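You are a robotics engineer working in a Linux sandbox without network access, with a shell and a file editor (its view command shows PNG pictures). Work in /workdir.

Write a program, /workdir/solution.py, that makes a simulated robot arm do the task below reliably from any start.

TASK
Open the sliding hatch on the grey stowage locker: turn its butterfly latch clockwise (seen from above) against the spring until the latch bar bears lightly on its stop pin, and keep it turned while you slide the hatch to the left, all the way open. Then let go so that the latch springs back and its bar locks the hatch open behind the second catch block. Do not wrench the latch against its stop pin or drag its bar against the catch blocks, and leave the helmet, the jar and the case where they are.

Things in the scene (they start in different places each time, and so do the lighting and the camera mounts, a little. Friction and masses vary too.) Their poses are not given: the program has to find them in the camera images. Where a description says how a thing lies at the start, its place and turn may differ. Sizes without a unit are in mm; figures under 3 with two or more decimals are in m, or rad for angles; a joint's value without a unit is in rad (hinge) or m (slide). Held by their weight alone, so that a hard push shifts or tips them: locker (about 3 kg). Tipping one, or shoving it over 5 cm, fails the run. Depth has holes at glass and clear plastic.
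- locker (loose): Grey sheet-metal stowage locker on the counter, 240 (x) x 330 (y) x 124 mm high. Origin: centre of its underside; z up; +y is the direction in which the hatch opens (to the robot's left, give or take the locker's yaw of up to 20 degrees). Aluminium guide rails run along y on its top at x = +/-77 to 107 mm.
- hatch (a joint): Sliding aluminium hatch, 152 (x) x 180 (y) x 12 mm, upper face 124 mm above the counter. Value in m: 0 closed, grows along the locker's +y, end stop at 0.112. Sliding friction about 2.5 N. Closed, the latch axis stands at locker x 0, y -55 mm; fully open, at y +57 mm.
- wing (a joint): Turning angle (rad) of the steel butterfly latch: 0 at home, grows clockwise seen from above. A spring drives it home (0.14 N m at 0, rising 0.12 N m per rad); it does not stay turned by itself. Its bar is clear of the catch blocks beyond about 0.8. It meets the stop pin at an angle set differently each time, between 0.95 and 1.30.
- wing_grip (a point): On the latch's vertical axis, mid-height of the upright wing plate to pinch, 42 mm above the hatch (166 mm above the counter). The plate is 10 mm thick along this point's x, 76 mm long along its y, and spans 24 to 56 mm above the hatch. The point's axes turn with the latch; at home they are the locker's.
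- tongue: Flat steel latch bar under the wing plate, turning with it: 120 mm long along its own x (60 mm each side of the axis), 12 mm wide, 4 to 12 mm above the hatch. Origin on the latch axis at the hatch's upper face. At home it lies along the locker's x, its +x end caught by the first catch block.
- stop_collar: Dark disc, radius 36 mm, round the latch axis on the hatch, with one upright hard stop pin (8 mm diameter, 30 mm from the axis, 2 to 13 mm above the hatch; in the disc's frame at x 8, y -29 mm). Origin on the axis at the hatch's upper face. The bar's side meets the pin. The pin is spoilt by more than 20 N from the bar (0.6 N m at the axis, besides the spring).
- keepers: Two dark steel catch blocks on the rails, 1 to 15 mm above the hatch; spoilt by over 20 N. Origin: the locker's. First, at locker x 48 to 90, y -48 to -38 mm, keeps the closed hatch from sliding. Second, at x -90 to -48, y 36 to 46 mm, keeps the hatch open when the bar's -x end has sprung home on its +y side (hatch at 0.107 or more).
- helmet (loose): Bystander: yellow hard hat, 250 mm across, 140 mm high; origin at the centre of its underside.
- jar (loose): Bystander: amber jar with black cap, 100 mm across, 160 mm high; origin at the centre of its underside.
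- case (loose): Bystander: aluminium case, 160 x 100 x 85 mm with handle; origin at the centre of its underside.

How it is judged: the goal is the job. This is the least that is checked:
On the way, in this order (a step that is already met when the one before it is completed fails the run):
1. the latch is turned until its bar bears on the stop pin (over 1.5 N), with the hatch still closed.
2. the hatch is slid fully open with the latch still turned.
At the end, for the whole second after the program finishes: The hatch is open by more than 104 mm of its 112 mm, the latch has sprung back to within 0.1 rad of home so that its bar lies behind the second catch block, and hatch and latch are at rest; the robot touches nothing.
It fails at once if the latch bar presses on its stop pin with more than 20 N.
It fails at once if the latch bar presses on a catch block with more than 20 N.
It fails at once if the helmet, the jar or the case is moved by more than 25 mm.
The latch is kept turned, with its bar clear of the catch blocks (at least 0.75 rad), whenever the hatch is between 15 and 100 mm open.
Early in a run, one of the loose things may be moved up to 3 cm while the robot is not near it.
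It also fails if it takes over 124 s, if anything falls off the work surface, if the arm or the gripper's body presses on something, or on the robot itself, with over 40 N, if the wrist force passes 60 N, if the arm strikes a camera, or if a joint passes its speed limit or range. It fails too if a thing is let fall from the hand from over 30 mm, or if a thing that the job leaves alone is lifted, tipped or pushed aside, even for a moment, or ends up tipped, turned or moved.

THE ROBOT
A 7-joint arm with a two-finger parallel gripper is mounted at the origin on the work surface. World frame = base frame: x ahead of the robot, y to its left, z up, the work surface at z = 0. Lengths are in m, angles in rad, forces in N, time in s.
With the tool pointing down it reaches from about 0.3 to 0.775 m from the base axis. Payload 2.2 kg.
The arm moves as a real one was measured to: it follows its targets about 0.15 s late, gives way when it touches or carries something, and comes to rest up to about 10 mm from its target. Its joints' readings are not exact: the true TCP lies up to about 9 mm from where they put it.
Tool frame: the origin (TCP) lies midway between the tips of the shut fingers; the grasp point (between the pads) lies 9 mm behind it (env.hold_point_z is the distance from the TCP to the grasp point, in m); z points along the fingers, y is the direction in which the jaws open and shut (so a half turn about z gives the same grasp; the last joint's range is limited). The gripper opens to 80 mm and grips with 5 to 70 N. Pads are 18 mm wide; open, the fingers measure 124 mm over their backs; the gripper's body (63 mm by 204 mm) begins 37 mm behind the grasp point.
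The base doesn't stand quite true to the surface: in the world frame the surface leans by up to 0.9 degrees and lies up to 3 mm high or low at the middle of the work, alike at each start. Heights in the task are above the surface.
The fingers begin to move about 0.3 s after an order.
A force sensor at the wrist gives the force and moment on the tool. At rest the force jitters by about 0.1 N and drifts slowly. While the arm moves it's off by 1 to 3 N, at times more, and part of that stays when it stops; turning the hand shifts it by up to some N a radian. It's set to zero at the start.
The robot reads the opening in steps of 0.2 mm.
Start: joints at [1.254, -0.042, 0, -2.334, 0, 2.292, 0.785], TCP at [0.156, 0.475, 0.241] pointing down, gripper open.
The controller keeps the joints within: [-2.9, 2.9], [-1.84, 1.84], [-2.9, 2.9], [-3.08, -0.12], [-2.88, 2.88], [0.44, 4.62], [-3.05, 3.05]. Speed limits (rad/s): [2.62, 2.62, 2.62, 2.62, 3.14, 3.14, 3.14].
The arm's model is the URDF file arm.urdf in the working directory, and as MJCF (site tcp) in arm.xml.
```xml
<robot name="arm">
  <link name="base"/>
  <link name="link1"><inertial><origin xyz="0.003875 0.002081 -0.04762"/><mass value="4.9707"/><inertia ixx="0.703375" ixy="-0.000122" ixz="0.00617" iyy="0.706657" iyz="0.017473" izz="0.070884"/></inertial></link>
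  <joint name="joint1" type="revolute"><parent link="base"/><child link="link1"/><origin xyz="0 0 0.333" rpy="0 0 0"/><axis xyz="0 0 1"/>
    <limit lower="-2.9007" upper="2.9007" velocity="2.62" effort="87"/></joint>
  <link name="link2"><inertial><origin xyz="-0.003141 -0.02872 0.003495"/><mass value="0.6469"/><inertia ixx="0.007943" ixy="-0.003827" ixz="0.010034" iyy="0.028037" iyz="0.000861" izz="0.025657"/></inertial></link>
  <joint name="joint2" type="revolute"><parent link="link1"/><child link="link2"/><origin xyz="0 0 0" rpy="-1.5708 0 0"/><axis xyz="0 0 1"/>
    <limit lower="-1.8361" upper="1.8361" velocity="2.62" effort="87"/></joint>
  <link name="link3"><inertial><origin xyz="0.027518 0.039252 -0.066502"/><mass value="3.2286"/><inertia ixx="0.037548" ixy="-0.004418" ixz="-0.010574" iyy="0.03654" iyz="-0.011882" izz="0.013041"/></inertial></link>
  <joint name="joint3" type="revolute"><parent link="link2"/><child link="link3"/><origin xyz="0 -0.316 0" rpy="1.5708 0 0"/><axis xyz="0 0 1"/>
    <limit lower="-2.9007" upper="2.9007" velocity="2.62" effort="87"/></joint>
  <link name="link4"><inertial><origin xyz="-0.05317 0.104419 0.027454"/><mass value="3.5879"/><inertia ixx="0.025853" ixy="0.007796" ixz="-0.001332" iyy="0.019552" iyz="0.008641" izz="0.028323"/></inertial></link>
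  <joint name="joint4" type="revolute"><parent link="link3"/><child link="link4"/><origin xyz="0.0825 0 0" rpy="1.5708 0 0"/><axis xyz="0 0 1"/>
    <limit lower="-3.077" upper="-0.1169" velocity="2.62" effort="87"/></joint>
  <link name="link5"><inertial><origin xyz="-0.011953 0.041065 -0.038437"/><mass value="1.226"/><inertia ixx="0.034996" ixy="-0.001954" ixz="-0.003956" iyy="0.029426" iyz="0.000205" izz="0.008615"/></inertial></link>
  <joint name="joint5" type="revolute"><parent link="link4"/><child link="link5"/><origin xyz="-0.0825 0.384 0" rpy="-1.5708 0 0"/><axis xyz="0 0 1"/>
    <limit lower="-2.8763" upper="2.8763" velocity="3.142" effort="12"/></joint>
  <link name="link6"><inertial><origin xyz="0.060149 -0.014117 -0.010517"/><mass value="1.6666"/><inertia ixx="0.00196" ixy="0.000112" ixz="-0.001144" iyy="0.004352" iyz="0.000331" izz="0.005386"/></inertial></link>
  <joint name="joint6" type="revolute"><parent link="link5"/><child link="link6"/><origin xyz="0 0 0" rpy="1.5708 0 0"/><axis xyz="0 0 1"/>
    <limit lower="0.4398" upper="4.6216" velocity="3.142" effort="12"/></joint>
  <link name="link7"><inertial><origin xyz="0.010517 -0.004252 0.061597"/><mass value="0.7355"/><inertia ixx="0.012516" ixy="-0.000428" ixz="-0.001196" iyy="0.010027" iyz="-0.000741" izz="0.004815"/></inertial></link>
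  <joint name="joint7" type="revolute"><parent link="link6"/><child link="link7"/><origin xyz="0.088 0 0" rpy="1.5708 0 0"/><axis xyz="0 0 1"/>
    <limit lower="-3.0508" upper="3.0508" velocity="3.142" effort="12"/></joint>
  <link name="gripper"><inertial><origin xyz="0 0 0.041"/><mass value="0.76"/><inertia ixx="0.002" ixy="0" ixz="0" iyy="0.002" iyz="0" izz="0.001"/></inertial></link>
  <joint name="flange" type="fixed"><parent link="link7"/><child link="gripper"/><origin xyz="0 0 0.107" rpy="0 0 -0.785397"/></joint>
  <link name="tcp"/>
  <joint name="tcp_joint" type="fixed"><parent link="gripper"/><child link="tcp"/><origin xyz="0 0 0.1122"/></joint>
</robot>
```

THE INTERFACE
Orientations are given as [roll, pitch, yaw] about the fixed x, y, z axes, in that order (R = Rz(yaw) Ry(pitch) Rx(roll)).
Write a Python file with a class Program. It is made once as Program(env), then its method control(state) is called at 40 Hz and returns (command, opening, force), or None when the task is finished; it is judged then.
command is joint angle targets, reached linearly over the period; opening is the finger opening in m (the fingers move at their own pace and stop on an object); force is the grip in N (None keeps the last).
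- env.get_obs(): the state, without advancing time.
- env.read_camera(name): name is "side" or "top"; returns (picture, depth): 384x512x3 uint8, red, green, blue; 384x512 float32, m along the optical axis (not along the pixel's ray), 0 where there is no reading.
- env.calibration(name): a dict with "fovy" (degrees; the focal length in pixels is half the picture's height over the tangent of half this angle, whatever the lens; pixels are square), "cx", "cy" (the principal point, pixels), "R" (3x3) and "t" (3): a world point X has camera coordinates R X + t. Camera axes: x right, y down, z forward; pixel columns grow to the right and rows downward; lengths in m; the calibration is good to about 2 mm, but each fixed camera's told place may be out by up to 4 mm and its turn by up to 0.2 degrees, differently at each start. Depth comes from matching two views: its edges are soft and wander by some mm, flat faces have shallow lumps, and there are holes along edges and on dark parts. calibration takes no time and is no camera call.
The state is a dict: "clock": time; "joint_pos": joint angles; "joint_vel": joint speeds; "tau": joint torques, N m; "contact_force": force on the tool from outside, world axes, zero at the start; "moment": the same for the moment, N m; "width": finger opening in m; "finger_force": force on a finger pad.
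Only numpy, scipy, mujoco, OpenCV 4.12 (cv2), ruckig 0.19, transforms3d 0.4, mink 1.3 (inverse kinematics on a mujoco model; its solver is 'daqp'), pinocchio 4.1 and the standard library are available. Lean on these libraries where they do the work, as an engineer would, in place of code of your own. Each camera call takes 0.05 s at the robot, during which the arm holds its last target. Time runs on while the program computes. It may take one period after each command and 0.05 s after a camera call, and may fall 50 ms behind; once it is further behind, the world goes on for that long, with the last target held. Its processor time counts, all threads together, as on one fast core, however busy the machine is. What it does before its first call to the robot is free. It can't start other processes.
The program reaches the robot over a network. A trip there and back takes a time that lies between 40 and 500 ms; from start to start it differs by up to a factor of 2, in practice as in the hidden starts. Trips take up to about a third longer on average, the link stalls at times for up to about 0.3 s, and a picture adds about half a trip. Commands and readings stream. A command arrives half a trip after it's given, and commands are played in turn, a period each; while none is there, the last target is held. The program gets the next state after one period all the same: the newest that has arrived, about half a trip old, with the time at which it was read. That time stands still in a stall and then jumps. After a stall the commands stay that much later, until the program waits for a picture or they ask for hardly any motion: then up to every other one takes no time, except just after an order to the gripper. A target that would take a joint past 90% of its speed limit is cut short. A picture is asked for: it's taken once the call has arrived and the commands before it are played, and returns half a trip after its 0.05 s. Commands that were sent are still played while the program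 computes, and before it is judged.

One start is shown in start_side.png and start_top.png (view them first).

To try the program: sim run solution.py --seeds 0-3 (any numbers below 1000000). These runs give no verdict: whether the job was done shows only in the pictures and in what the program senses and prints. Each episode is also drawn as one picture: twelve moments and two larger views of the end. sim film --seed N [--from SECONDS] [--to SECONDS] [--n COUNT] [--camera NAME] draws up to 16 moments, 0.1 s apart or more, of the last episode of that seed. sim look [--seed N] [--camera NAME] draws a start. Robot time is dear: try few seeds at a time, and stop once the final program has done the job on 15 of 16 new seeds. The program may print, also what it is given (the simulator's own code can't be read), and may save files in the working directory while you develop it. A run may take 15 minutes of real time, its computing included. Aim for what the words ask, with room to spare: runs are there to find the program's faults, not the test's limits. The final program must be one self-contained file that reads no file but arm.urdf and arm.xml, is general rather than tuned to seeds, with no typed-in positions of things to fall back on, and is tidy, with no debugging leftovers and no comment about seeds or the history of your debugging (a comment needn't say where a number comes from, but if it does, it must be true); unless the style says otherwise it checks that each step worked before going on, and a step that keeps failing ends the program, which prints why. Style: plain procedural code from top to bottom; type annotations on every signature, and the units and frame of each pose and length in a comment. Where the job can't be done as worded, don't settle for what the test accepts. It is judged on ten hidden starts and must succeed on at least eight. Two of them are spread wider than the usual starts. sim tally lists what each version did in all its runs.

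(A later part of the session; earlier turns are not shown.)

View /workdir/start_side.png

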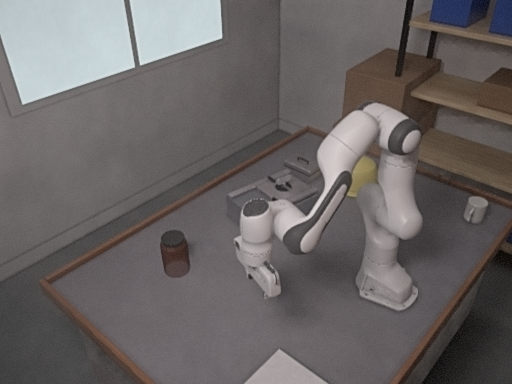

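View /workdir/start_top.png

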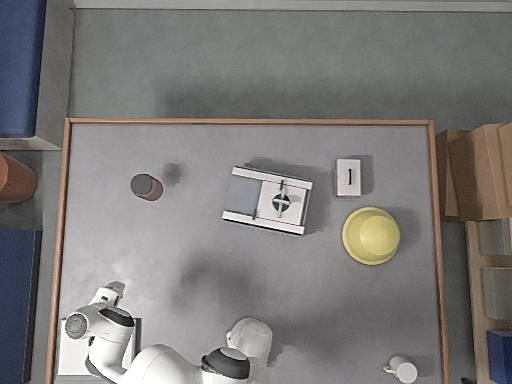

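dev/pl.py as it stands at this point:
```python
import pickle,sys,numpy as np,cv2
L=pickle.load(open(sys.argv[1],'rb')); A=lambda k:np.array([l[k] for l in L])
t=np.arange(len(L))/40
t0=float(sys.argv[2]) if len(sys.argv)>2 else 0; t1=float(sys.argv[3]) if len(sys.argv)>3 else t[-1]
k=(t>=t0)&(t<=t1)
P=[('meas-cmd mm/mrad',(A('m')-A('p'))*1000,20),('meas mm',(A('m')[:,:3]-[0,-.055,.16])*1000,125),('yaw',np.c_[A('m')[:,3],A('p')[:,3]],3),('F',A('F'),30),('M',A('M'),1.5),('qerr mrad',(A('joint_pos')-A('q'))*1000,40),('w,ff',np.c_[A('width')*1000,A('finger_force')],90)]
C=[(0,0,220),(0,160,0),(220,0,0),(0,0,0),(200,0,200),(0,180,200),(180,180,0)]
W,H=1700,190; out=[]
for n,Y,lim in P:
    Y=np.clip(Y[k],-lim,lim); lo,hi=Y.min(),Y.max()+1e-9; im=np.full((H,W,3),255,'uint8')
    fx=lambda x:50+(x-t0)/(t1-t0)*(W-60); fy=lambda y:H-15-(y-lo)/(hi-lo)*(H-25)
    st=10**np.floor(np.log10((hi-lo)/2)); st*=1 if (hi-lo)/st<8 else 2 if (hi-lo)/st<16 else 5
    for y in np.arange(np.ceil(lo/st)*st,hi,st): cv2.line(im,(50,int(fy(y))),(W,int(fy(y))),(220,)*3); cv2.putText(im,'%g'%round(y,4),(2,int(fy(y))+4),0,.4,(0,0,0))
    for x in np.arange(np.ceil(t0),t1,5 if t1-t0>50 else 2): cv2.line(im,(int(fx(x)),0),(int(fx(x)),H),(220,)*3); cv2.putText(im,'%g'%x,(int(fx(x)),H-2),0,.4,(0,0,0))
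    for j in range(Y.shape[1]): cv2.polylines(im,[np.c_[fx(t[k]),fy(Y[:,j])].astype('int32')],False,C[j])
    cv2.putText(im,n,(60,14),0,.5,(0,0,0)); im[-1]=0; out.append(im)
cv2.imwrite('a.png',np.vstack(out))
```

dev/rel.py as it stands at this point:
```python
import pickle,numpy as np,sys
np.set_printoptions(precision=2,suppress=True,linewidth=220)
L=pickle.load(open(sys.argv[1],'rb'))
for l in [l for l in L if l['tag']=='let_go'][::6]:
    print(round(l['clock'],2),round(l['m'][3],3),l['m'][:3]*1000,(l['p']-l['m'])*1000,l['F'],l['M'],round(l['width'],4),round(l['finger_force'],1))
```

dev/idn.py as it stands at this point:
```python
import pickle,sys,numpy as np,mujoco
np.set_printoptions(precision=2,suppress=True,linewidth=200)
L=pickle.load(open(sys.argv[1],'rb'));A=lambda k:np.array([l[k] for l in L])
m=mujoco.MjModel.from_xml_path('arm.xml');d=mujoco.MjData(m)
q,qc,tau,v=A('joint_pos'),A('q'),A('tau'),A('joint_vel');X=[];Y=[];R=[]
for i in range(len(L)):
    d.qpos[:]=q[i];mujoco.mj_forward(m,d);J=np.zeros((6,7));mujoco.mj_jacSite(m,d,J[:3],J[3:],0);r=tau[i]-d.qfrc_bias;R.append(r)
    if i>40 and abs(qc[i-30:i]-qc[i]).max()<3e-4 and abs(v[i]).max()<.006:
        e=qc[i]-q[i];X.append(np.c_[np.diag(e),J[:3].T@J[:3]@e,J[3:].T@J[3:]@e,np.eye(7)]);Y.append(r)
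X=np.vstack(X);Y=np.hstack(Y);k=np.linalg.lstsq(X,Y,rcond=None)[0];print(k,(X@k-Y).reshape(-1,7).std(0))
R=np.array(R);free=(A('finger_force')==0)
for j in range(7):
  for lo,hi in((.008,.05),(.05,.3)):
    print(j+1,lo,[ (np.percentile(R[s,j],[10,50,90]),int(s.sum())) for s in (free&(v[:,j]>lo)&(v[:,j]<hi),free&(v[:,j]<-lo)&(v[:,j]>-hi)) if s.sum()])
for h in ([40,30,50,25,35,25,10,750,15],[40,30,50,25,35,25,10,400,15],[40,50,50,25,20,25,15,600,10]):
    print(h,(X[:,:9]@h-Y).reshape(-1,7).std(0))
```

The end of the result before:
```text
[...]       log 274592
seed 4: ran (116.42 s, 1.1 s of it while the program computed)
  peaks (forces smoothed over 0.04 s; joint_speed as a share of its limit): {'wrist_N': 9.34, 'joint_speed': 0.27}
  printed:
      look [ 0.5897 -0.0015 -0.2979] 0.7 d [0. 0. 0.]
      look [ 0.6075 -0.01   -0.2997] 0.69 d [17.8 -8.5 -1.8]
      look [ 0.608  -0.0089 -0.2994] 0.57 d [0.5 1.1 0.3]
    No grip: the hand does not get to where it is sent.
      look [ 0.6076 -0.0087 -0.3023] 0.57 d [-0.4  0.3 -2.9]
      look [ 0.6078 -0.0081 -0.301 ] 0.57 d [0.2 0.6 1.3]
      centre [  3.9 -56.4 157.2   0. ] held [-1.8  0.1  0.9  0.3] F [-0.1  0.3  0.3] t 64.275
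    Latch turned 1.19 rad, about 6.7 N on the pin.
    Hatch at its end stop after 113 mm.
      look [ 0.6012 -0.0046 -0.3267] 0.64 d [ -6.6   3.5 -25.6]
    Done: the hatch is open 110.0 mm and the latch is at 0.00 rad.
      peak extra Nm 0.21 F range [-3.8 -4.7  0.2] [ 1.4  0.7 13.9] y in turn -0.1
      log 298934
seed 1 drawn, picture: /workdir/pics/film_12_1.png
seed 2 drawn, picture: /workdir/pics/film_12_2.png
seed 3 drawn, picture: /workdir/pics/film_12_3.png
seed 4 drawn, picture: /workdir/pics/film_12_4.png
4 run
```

```bash
cd /workdir; python dev/pl.py data/r_159093.pkl 8 36; cp a.png b.png; python dev/pl.py data/r_298934.pkl 8 64; cp a.png c.png;  python dev/pl.py data/r_509203.pkl 18 76; for i in 509203 274592 298934; do python dev/rel.py data/r_$i.pkl | sed -n '1p;16,46p'; echo; done; for i in 159093 298934 509203 274592; do python dev/idn.py data/r_$i.pkl | grep ' 0.008 \['; done
```

View /workdir/b.png

View /workdir/c.png

View /workdir/a.png

```text
68.21 1.175 [ -2.52  52.52 156.74] [ 0.1   6.94  0.59 16.27] [-0.12 -4.37 10.02] [-0.83 -0.22  0.42] 0.0097 60.0
70.46 1.166 [ -2.43  52.34 156.94] [-0.55  1.17  1.29  9.95] [ 0.57 -0.78  4.37] [-0.03 -0.42  0.31] 0.0097 60.0
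70.61 1.166 [ -2.42  52.3  156.97] [-0.5   1.21  1.35  9.85] [ 1.06 -0.74  2.7 ] [-0.   -0.52  0.31] 0.0097 60.0
70.75 1.166 [ -2.4   52.31 157.01] [-0.47  1.2   1.34  9.89] [ 1.45 -0.78  1.53] [ 0.   -0.6   0.31] 0.0097 60.0
70.88 1.166 [ -2.4   52.34 157.04] [-0.47  1.17  1.31  9.93] [ 1.7  -0.75  0.69] [ 0.   -0.65  0.31] 0.0097 60.0
71.04 1.166 [ -2.38  52.33 157.06] [-0.49  1.19  1.3   9.91] [ 1.49 -0.77  0.2 ] [ 0.   -0.62  0.31] 0.0097 60.0
71.17 1.166 [ -2.39  52.32 157.06] [-0.49  1.19  1.3   9.86] [ 1.53 -0.72  0.09] [ 0.01 -0.61  0.32] 0.0097 60.0
71.36 1.166 [ -2.37  52.34 157.08] [-0.5   1.17  1.28  9.91] [ 1.29 -0.74  0.32] [ 0.02 -0.53  0.31] 0.0101 14.5
71.51 1.166 [ -2.39  52.32 157.06] [-0.48  1.2   1.3   9.91] [ 1.38 -0.27  0.13] [ 0.01 -0.33  0.27] 0.0112 10.0
71.65 1.166 [ -2.36  52.3  157.08] [-0.52  1.21  1.27  9.84] [ 1.81 -0.68 -0.02] [-0.11 -0.38  0.26] 0.0126 9.0
71.8 1.166 [ -2.33  52.33 157.11] [-0.55  1.19  1.25  9.92] [ 2.36 -0.39  0.04] [-0.07 -0.49  0.24] 0.0149 7.7
71.96 1.166 [ -2.24  52.34 157.19] [-0.63  1.18  1.17  9.89] [ 2.76 -0.18 -0.28] [-0.   -0.57  0.23] 0.0182 6.6
72.11 1.166 [ -2.19  52.33 157.24] [-0.68  1.19  1.12  9.9 ] [ 2.76  0.16 -0.01] [ 0.07 -0.55  0.21] 0.0219 5.6
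72.24 1.166 [ -2.14  52.36 157.28] [-0.73  1.16  1.07  9.91] [2.67 0.56 0.24] [ 0.15 -0.54  0.19] 0.0259 4.7
72.36 1.166 [ -2.07  52.58 157.34] [-0.8   0.17  1.01 10.27] [ 3.96  1.36 -0.31] [ 0.33 -0.75  0.18] 0.0296 4.3
72.54 1.164 [ -1.74  53.87 157.74] [-1.13 -1.97  0.62 12.3 ] [ 4.99  2.8  -1.96] [ 0.54 -0.99  0.17] 0.0358 3.5
72.7 1.163 [ -1.58  54.4  157.95] [-1.3  -3.29  0.41 13.1 ] [ 5.13  3.14 -2.26] [ 0.63 -1.03  0.17] 0.0416 3.3
72.84 1.163 [ -1.53  54.4  157.99] [-1.34 -4.03  0.37 13.14] [ 4.92  2.92 -2.07] [ 0.64 -1.    0.17] 0.0468 3.1
72.97 1.163 [ -1.5   54.17 157.99] [-1.37 -4.42  0.37 12.67] [ 4.24  2.82 -1.51] [ 0.59 -0.83  0.17] 0.0515 2.8
73.16 1.166 [ -1.56  52.5  157.76] [-1.31 -2.98  0.59  9.73] [1.29 1.82 0.09] [ 0.4  -0.23  0.11] 0.058 0.6
73.26 1.169 [ -2.04  50.89 157.21] [-0.84 -1.37  1.15  7.  ] [ 0.21  0.48 -0.17] [ 0.08 -0.06  0.02] 0.0613 0.2
73.44 1.172 [ -2.33  49.01 156.77] [-0.54  0.51  1.59  3.7 ] [ 0.33 -0.05 -0.17] [ 0.04 -0.03  0.  ] 0.0669 0.1
73.59 1.172 [ -2.35  48.96 156.74] [-0.52  0.55  1.61  3.64] [ 0.02  0.   -0.23] [0.02 0.   0.  ] 0.071 0.0
73.75 1.172 [ -2.41  48.95 156.69] [-0.46  0.57  1.67  3.64] [-0.1  -0.01 -0.39] [ 0.01  0.01 -0.  ] 0.0745 0.0
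73.9 1.172 [ -2.43  48.96 156.68] [-0.44  0.55  1.68  3.67] [-0.08  0.03 -0.32] [ 0.01  0.01 -0.  ] 0.077 0.0
74.05 1.172 [ -2.44  48.99 156.68] [-0.43  0.53  1.68  3.75] [-0.04  0.04 -0.21] [0.01 0.02 0.  ] 0.0789 0.0
74.21 1.172 [ -2.43  48.94 156.7 ] [-0.45  0.58  1.66  3.63] [-0.03  0.07 -0.23] [0.01 0.01 0.  ] 0.0799 0.0
74.36 1.172 [ -2.44  48.96 156.68] [-0.43  0.56  1.68  3.64] [-0.01  0.13 -0.23] [0.01 0.01 0.  ] 0.0799 0.0
74.5 1.172 [ -2.43  48.97 156.67] [-0.44  0.55  1.69  2.05] [-0.06  0.08 -0.2 ] [0.01 0.01 0.  ] 0.0799 0.0
74.65 1.172 [ -2.44  48.97 156.68] [ -0.44   0.54   1.68 -22.28] [-0.06  0.12 -0.19] [ 0.01  0.01 -0.  ] 0.0799 0.0
74.81 1.172 [ -2.42  48.96 156.69] [ -0.45   0.55   1.66 -73.43] [-0.05  0.12 -0.16] [ 0.01  0.02 -0.  ] 0.0799 0.0
74.96 1.167 [ -2.44  48.98 156.68] [  -0.43    0.54    1.67 -141.33] [-0.07  0.1  -0.11] [ 0.01  0.02 -0.  ] 0.0799 0.0

62.0 1.0 [  2.29  54.38 156.96] [ 0.12  6.97  1.09 16.2 ] [ 0.05 -4.56 10.12] [-0.83 -0.3   0.4 ] 0.0097 60.1
64.22 0.992 [  2.37  54.11 157.17] [-0.51  1.27  1.82  9.46] [ 0.61 -0.94  4.64] [-0.03 -0.49  0.3 ] 0.0097 60.0
64.36 0.992 [  2.4   54.11 157.23] [-0.47  1.27  1.87  9.45] [ 1.13 -0.87  3.18] [-0.02 -0.6   0.3 ] 0.0097 60.0
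64.55 0.992 [  2.39  54.14 157.28] [-0.42  1.24  1.86  9.45] [ 1.44 -0.87  1.79] [-0.02 -0.68  0.3 ] 0.0097 60.0
64.65 0.992 [  2.4   54.14 157.3 ] [-0.42  1.24  1.84  9.48] [ 1.44 -0.83  1.  ] [-0.01 -0.71  0.3 ] 0.0097 60.0
64.83 0.992 [  2.45  54.12 157.34] [-0.48  1.26  1.8   9.5 ] [ 1.13 -0.9   0.4 ] [-0.02 -0.62  0.3 ] 0.0097 60.0
64.94 0.992 [  2.46  54.12 157.34] [-0.48  1.26  1.8   9.44] [ 1.07 -0.9   0.37] [-0.03 -0.61  0.3 ] 0.0097 60.0
65.14 0.992 [  2.45  54.16 157.33] [-0.47  1.23  1.81  9.49] [ 0.77 -0.89  0.52] [-0.02 -0.52  0.29] 0.0101 12.8
65.26 0.992 [  2.46  54.15 157.34] [-0.48  1.23  1.79  9.47] [ 1.73 -0.52 -0.27] [-0.01 -0.51  0.23] 0.0108 9.2
65.44 0.992 [  2.49  54.14 157.4 ] [-0.52  1.24  1.74  9.47] [ 1.66 -0.62 -0.23] [-0.05 -0.48  0.23] 0.0126 7.9
65.59 0.992 [  2.58  54.16 157.49] [-0.6   1.22  1.65  9.45] [ 2.64 -0.2  -0.65] [ 0.04 -0.64  0.22] 0.0151 6.9
65.74 0.992 [  2.65  54.24 157.56] [-0.68  1.14  1.58  9.58] [ 3.35  0.31 -0.52] [ 0.13 -0.74  0.18] 0.018 5.9
65.86 0.991 [  2.8   54.67 157.75] [-0.82  0.71  1.39 10.13] [ 5.05  1.16 -2.  ] [ 0.32 -1.09  0.18] 0.0207 5.4
65.99 0.99 [  2.91  55.6  157.94] [-0.93 -0.22  1.19 11.29] [ 5.62  1.59 -2.39] [ 0.41 -1.18  0.17] 0.0244 4.6
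66.18 0.989 [  2.98  56.87 158.11] [-1.   -2.25  1.03 12.91] [ 5.21  2.48 -2.31] [ 0.57 -1.19  0.17] 0.0304 4.2
66.34 0.988 [  2.99  56.92 158.13] [-1.01 -3.16  1.01 13.04] [ 4.13  2.42 -1.92] [ 0.61 -0.97  0.16] 0.0358 3.4
66.48 0.989 [  2.68  56.34 157.99] [-0.7  -3.37  1.15 12.14] [0.01 0.63 0.54] [ 0.09 -0.07  0.15] 0.041 2.6
66.61 0.992 [  2.41  54.6  157.79] [-0.43 -2.36  1.34  9.58] [-0.56 -0.67  1.54] [-0.03  0.08  0.08] 0.0455 0.3
66.79 0.994 [  2.44  53.04 157.73] [-0.47 -1.43  1.41  7.24] [-0.83 -0.31  0.48] [-0.01  0.01  0.  ] 0.0522 0.0
66.94 0.995 [  2.31  52.64 157.55] [-0.33 -1.26  1.59  6.65] [-0.61 -0.23  0.22] [-0.    0.01  0.01] 0.0575 0.0
67.09 0.996 [  2.25  51.98 157.46] [-0.28 -0.6   1.68  5.67] [-0.4  -0.22  0.28] [ 0.    0.01 -0.  ] 0.0625 0.0
67.23 0.997 [  2.3   51.32 157.45] [-0.32  0.07  1.69  4.64] [-0.37 -0.16  0.17] [-0.01  0.    0.  ] 0.0667 0.0
67.4 0.997 [  2.32  51.1  157.45] [-0.34  0.29  1.69  4.34] [-0.29 -0.25  0.39] [-0.    0.01  0.  ] 0.0712 0.0
67.46 0.997 [  2.31  51.07 157.44] [-0.33  0.32  1.7   4.31] [-0.16 -0.39  0.21] [-0.    0.01  0.  ] 0.0725 0.0
67.7 0.997 [  2.32  51.07 157.45] [-0.34  0.31  1.69  4.3 ] [-0.16 -0.37  0.2 ] [-0.    0.01  0.  ] 0.077 0.0
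67.84 0.997 [  2.29  51.04 157.41] [-0.31  0.34  1.73  4.25] [-0.29 -0.32  0.2 ] [-0.    0.01  0.  ] 0.0787 0.0
67.98 0.997 [  2.29  51.07 157.41] [-0.31  0.31  1.73  4.3 ] [-0.33 -0.29  0.24] [0. 0. 0.] 0.0797 0.0
68.15 0.997 [  2.31  51.07 157.44] [-0.33  0.31  1.7   4.31] [-0.36 -0.25  0.28] [-0.    0.01  0.01] 0.0799 0.0
68.29 0.997 [  2.31  51.04 157.44] [-0.34  0.34  1.69  4.23] [-0.35 -0.24  0.28] [-0.    0.01  0.  ] 0.0799 0.0
68.44 0.997 [  2.3   51.06 157.44] [-0.32  0.32  1.7   2.62] [-0.3  -0.29  0.27] [ 0.    0.01 -0.  ] 0.0799 0.0
68.6 0.997 [  2.32  51.06 157.44] [ -0.34   0.32   1.7  -21.66] [-0.37 -0.22  0.28] [0.   0.01 0.01] 0.0799 0.0
68.72 0.997 [  2.32  51.07 157.46] [ -0.34   0.31   1.68 -72.77] [-0.31 -0.2   0.2 ] [0.   0.01 0.  ] 0.0799 0.0

100.78 1.196 [  2.73  57.13 158.21] [-5.01  7.26  5.19 15.75] [-0.   -4.84 10.48] [-0.91 -0.37  0.42] 0.0097 60.0
103.06 1.188 [  1.78  58.38 158.37] [-5.46 -0.25  6.23  8.17] [0.37 0.22 4.42] [ 0.18 -0.5   0.3 ] 0.0097 59.9
103.21 1.188 [  1.83  58.37 158.47] [-5.46 -0.24  6.23  8.12] [0.84 0.46 2.84] [ 0.23 -0.6   0.3 ] 0.0097 59.9
103.34 1.188 [  1.84  58.4  158.52] [-5.43 -0.27  6.21  8.1 ] [0.89 0.44 1.53] [ 0.25 -0.62  0.3 ] 0.0097 59.9
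103.51 1.188 [  1.83  58.37 158.53] [-5.42 -0.24  6.2   8.07] [0.18 0.35 0.68] [ 0.22 -0.47  0.29] 0.0097 59.9
103.65 1.188 [  1.85  58.36 158.55] [-5.44 -0.23  6.18  8.11] [0.27 0.44 0.12] [ 0.23 -0.49  0.3 ] 0.0097 59.9
103.78 1.188 [  1.86  58.39 158.57] [-5.45 -0.27  6.16  8.13] [0.36 0.46 0.04] [ 0.23 -0.5   0.3 ] 0.0097 59.9
103.96 1.188 [  1.86  58.39 158.58] [-5.45 -0.26  6.15  8.11] [0.31 0.45 0.07] [ 0.23 -0.5   0.3 ] 0.0097 59.9
104.08 1.188 [  1.76  58.35 158.69] [-5.35 -0.22  6.04  8.12] [-2.89  0.04  1.52] [0.09 0.47 0.27] 0.0106 11.4
104.26 1.188 [  1.33  58.19 158.77] [-4.93 -0.06  5.96  8.09] [-2.97 -0.22  1.84] [-0.08  0.54  0.26] 0.0122 9.6
104.4 1.188 [  1.25  58.17 158.88] [-4.84 -0.04  5.85  8.19] [-1.7  -0.62  1.85] [-0.14  0.31  0.25] 0.0141 8.3
104.56 1.188 [  1.31  58.17 159.07] [-4.9  -0.04  5.66  8.09] [-1.   -0.41  1.43] [-0.1   0.17  0.24] 0.0172 7.1
104.67 1.188 [  1.36  58.19 159.27] [-4.96 -0.06  5.46  8.11] [-0.38  0.04  1.65] [0.05 0.05 0.21] 0.0197 6.2
104.83 1.188 [  1.46  58.24 159.67] [-5.06 -0.12  5.06  8.15] [-0.77  0.75  1.96] [0.12 0.11 0.2 ] 0.024 5.2
105.01 1.188 [  1.58  58.27 160.15] [-5.17 -0.91  4.58  8.09] [-2.    0.57  2.5 ] [0.17 0.42 0.19] 0.0296 4.3
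105.16 1.188 [  1.63  58.27 160.51] [-5.23 -1.76  4.22  8.05] [-3.25  0.93  3.18] [0.17 0.63 0.18] 0.0346 3.7
105.29 1.188 [  1.65  58.44 160.81] [-5.24 -2.73  3.92  8.29] [-3.01  1.26  3.19] [0.25 0.58 0.17] 0.0395 3.2
105.46 1.188 [  1.59  58.43 161.21] [-5.19 -3.44  3.52  8.31] [-2.55  1.61  3.48] [0.33 0.46 0.16] 0.0455 2.8
105.57 1.188 [  1.54  58.4  161.46] [-5.13 -4.05  3.27  8.3 ] [-2.28  2.06  3.61] [0.37 0.41 0.15] 0.0495 2.5
105.76 1.188 [  1.54  58.35 161.88] [-5.13 -4.23  2.85  8.2 ] [-1.94  2.15  4.  ] [0.44 0.42 0.15] 0.0563 2.2
105.91 1.188 [  1.51  58.32 162.12] [-5.11 -4.2   2.61  8.19] [-1.83  2.52  4.01] [0.53 0.36 0.15] 0.0613 2.0
106.05 1.189 [  1.51  58.16 162.27] [-5.11 -4.03  2.46  7.97] [-1.75  2.45  4.33] [0.56 0.36 0.15] 0.0658 1.9
106.21 1.19 [  1.    57.05 162.09] [-4.6  -2.92  2.64  6.64] [-2.89  1.57  4.73] [0.33 0.59 0.08] 0.07 0.9
106.35 1.191 [  0.34  56.06 162.  ] [-3.94 -1.93  2.73  5.54] [-3.34  1.06  4.71] [0.22 0.71 0.06] 0.0735 0.4
106.51 1.192 [ -1.06  54.94 161.32] [-2.54 -0.81  3.41  4.71] [-4.97  0.01  4.72] [0.01 0.95 0.01] 0.0764 0.0
106.64 1.192 [ -1.44  54.65 161.32] [-2.15 -0.52  3.41  4.52] [-4.55 -0.38  4.47] [0.01 0.95 0.01] 0.0782 0.0
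106.81 1.192 [ -1.45  54.67 161.49] [-2.14 -0.55  3.24  4.57] [-4.57 -0.12  4.43] [0.01 0.94 0.01] 0.0797 0.0
106.95 1.192 [ -1.46  54.64 161.48] [-2.14 -0.51  3.25  4.5 ] [-4.52  0.02  4.39] [0.01 0.95 0.01] 0.0799 0.0
107.1 1.192 [ -1.48  54.65 161.45] [-2.11 -0.52  3.28  2.91] [-4.53  0.05  4.4 ] [0.02 0.95 0.01] 0.0799 0.0
107.26 1.192 [ -1.47  54.66 161.48] [ -2.12  -0.54   3.25 -21.32] [-4.62  0.11  4.32] [0.02 0.95 0.01] 0.0799 0.0
107.4 1.192 [ -1.5   54.66 161.44] [ -2.09  -0.53   3.29 -72.48] [-4.66  0.12  4.3 ] [0.01 0.95 0.01] 0.0799 0.0
107.56 1.191 [ -1.47  54.67 161.47] [  -2.12   -0.54    3.26 -144.27] [-4.61  0.12  4.26] [0.02 0.95 0.01] 0.0799 0.0

1 0.008 [(array([-0.65,  1.75,  2.62]), 10), (array([-0.82, -0.61, -0.45]), 429)]
2 0.008 [(array([0.44, 0.53, 0.71]), 301), (array([-3.17, -2.7 , -2.24]), 132)]
3 0.008 [(array([1.17, 2.58, 2.67]), 17), (array([-0.85, -0.76, -0.39]), 48)]
4 0.008 [(array([1.14, 1.18, 1.24]), 656), (array([-0.43, -0.23, -0.07]), 205)]
5 0.008 [(array([-0.88, -0.87, -0.86]), 2)]
6 0.008 [(array([0.92, 0.96, 1.  ]), 174), (array([-0.8 , -0.74, -0.7 ]), 155)]
7 0.008 [(array([0.33, 0.38, 0.4 ]), 9), (array([-0.4 , -0.37, -0.35]), 401)]
1 0.008 [(array([0.61, 1.3 , 2.32]), 33), (array([-0.87, -0.63, -0.46]), 223)]
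2 0.008 [(array([0.39, 0.61, 0.67]), 382), (array([-2.98, -2.7 , -2.59]), 215)]
3 0.008 [(array([1.47, 1.93, 2.13]), 67), (array([-1.03, -0.88, -0.42]), 57)]
4 0.008 [(array([1.1 , 1.14, 1.41]), 397), (array([-0.4 , -0.27, -0.11]), 273)]
5 0.008 [(array([0.87, 0.91, 0.94]), 18), (array([-0.9 , -0.87, -0.84]), 32)]
6 0.008 [(array([0.85, 0.89, 0.98]), 234), (array([-0.85, -0.81, -0.72]), 172)]
7 0.008 [(array([0.35, 0.38, 0.43]), 68), (array([-0.4 , -0.37, -0.34]), 206)]
1 0.008 [(array([0.99, 1.36, 1.85]), 36), (array([-0.66, -0.6 , -0.43]), 174)]
2 0.008 [(array([0.33, 0.58, 0.66]), 178), (array([-3.25, -2.63, -1.67]), 72)]
3 0.008 [(array([1.32, 1.7 , 1.95]), 62), (array([-0.97, -0.84, -0.36]), 54)]
4 0.008 [(array([1.1 , 1.15, 1.37]), 178), (array([-0.53, -0.26, -0.03]), 81)]
5 0.008 [(array([0.85, 0.9 , 0.93]), 10), (array([-0.9 , -0.87, -0.83]), 41)]
6 0.008 [(array([0.87, 0.92, 0.98]), 122), (array([-0.82, -0.77, -0.74]), 101)]
7 0.008 [(array([0.34, 0.38, 0.4 ]), 70), (array([-0.4 , -0.37, -0.34]), 185)]
1 0.008 [(array([0.65, 1.4 , 2.66]), 14), (array([-0.88, -0.68, -0.49]), 122)]
2 0.008 [(array([0.39, 0.64, 0.7 ]), 229), (array([-3.6 , -2.82, -2.63]), 55)]
3 0.008 [(array([1.31, 1.64, 2.12]), 81), (array([-1.06, -0.99, -0.62]), 69)]
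4 0.008 [(array([1.17, 1.22, 1.28]), 237), (array([-0.44, -0.16, -0.02]), 87)]
5 0.008 [(array([0.88, 0.9 , 0.95]), 9), (array([-0.9 , -0.87, -0.85]), 60)]
6 0.008 [(array([0.87, 0.93, 0.99]), 97), (array([-0.82, -0.79, -0.76]), 185)]
7 0.008 [(array([0.35, 0.38, 0.41]), 30), (array([-0.4 , -0.37, -0.34]), 129)]
```

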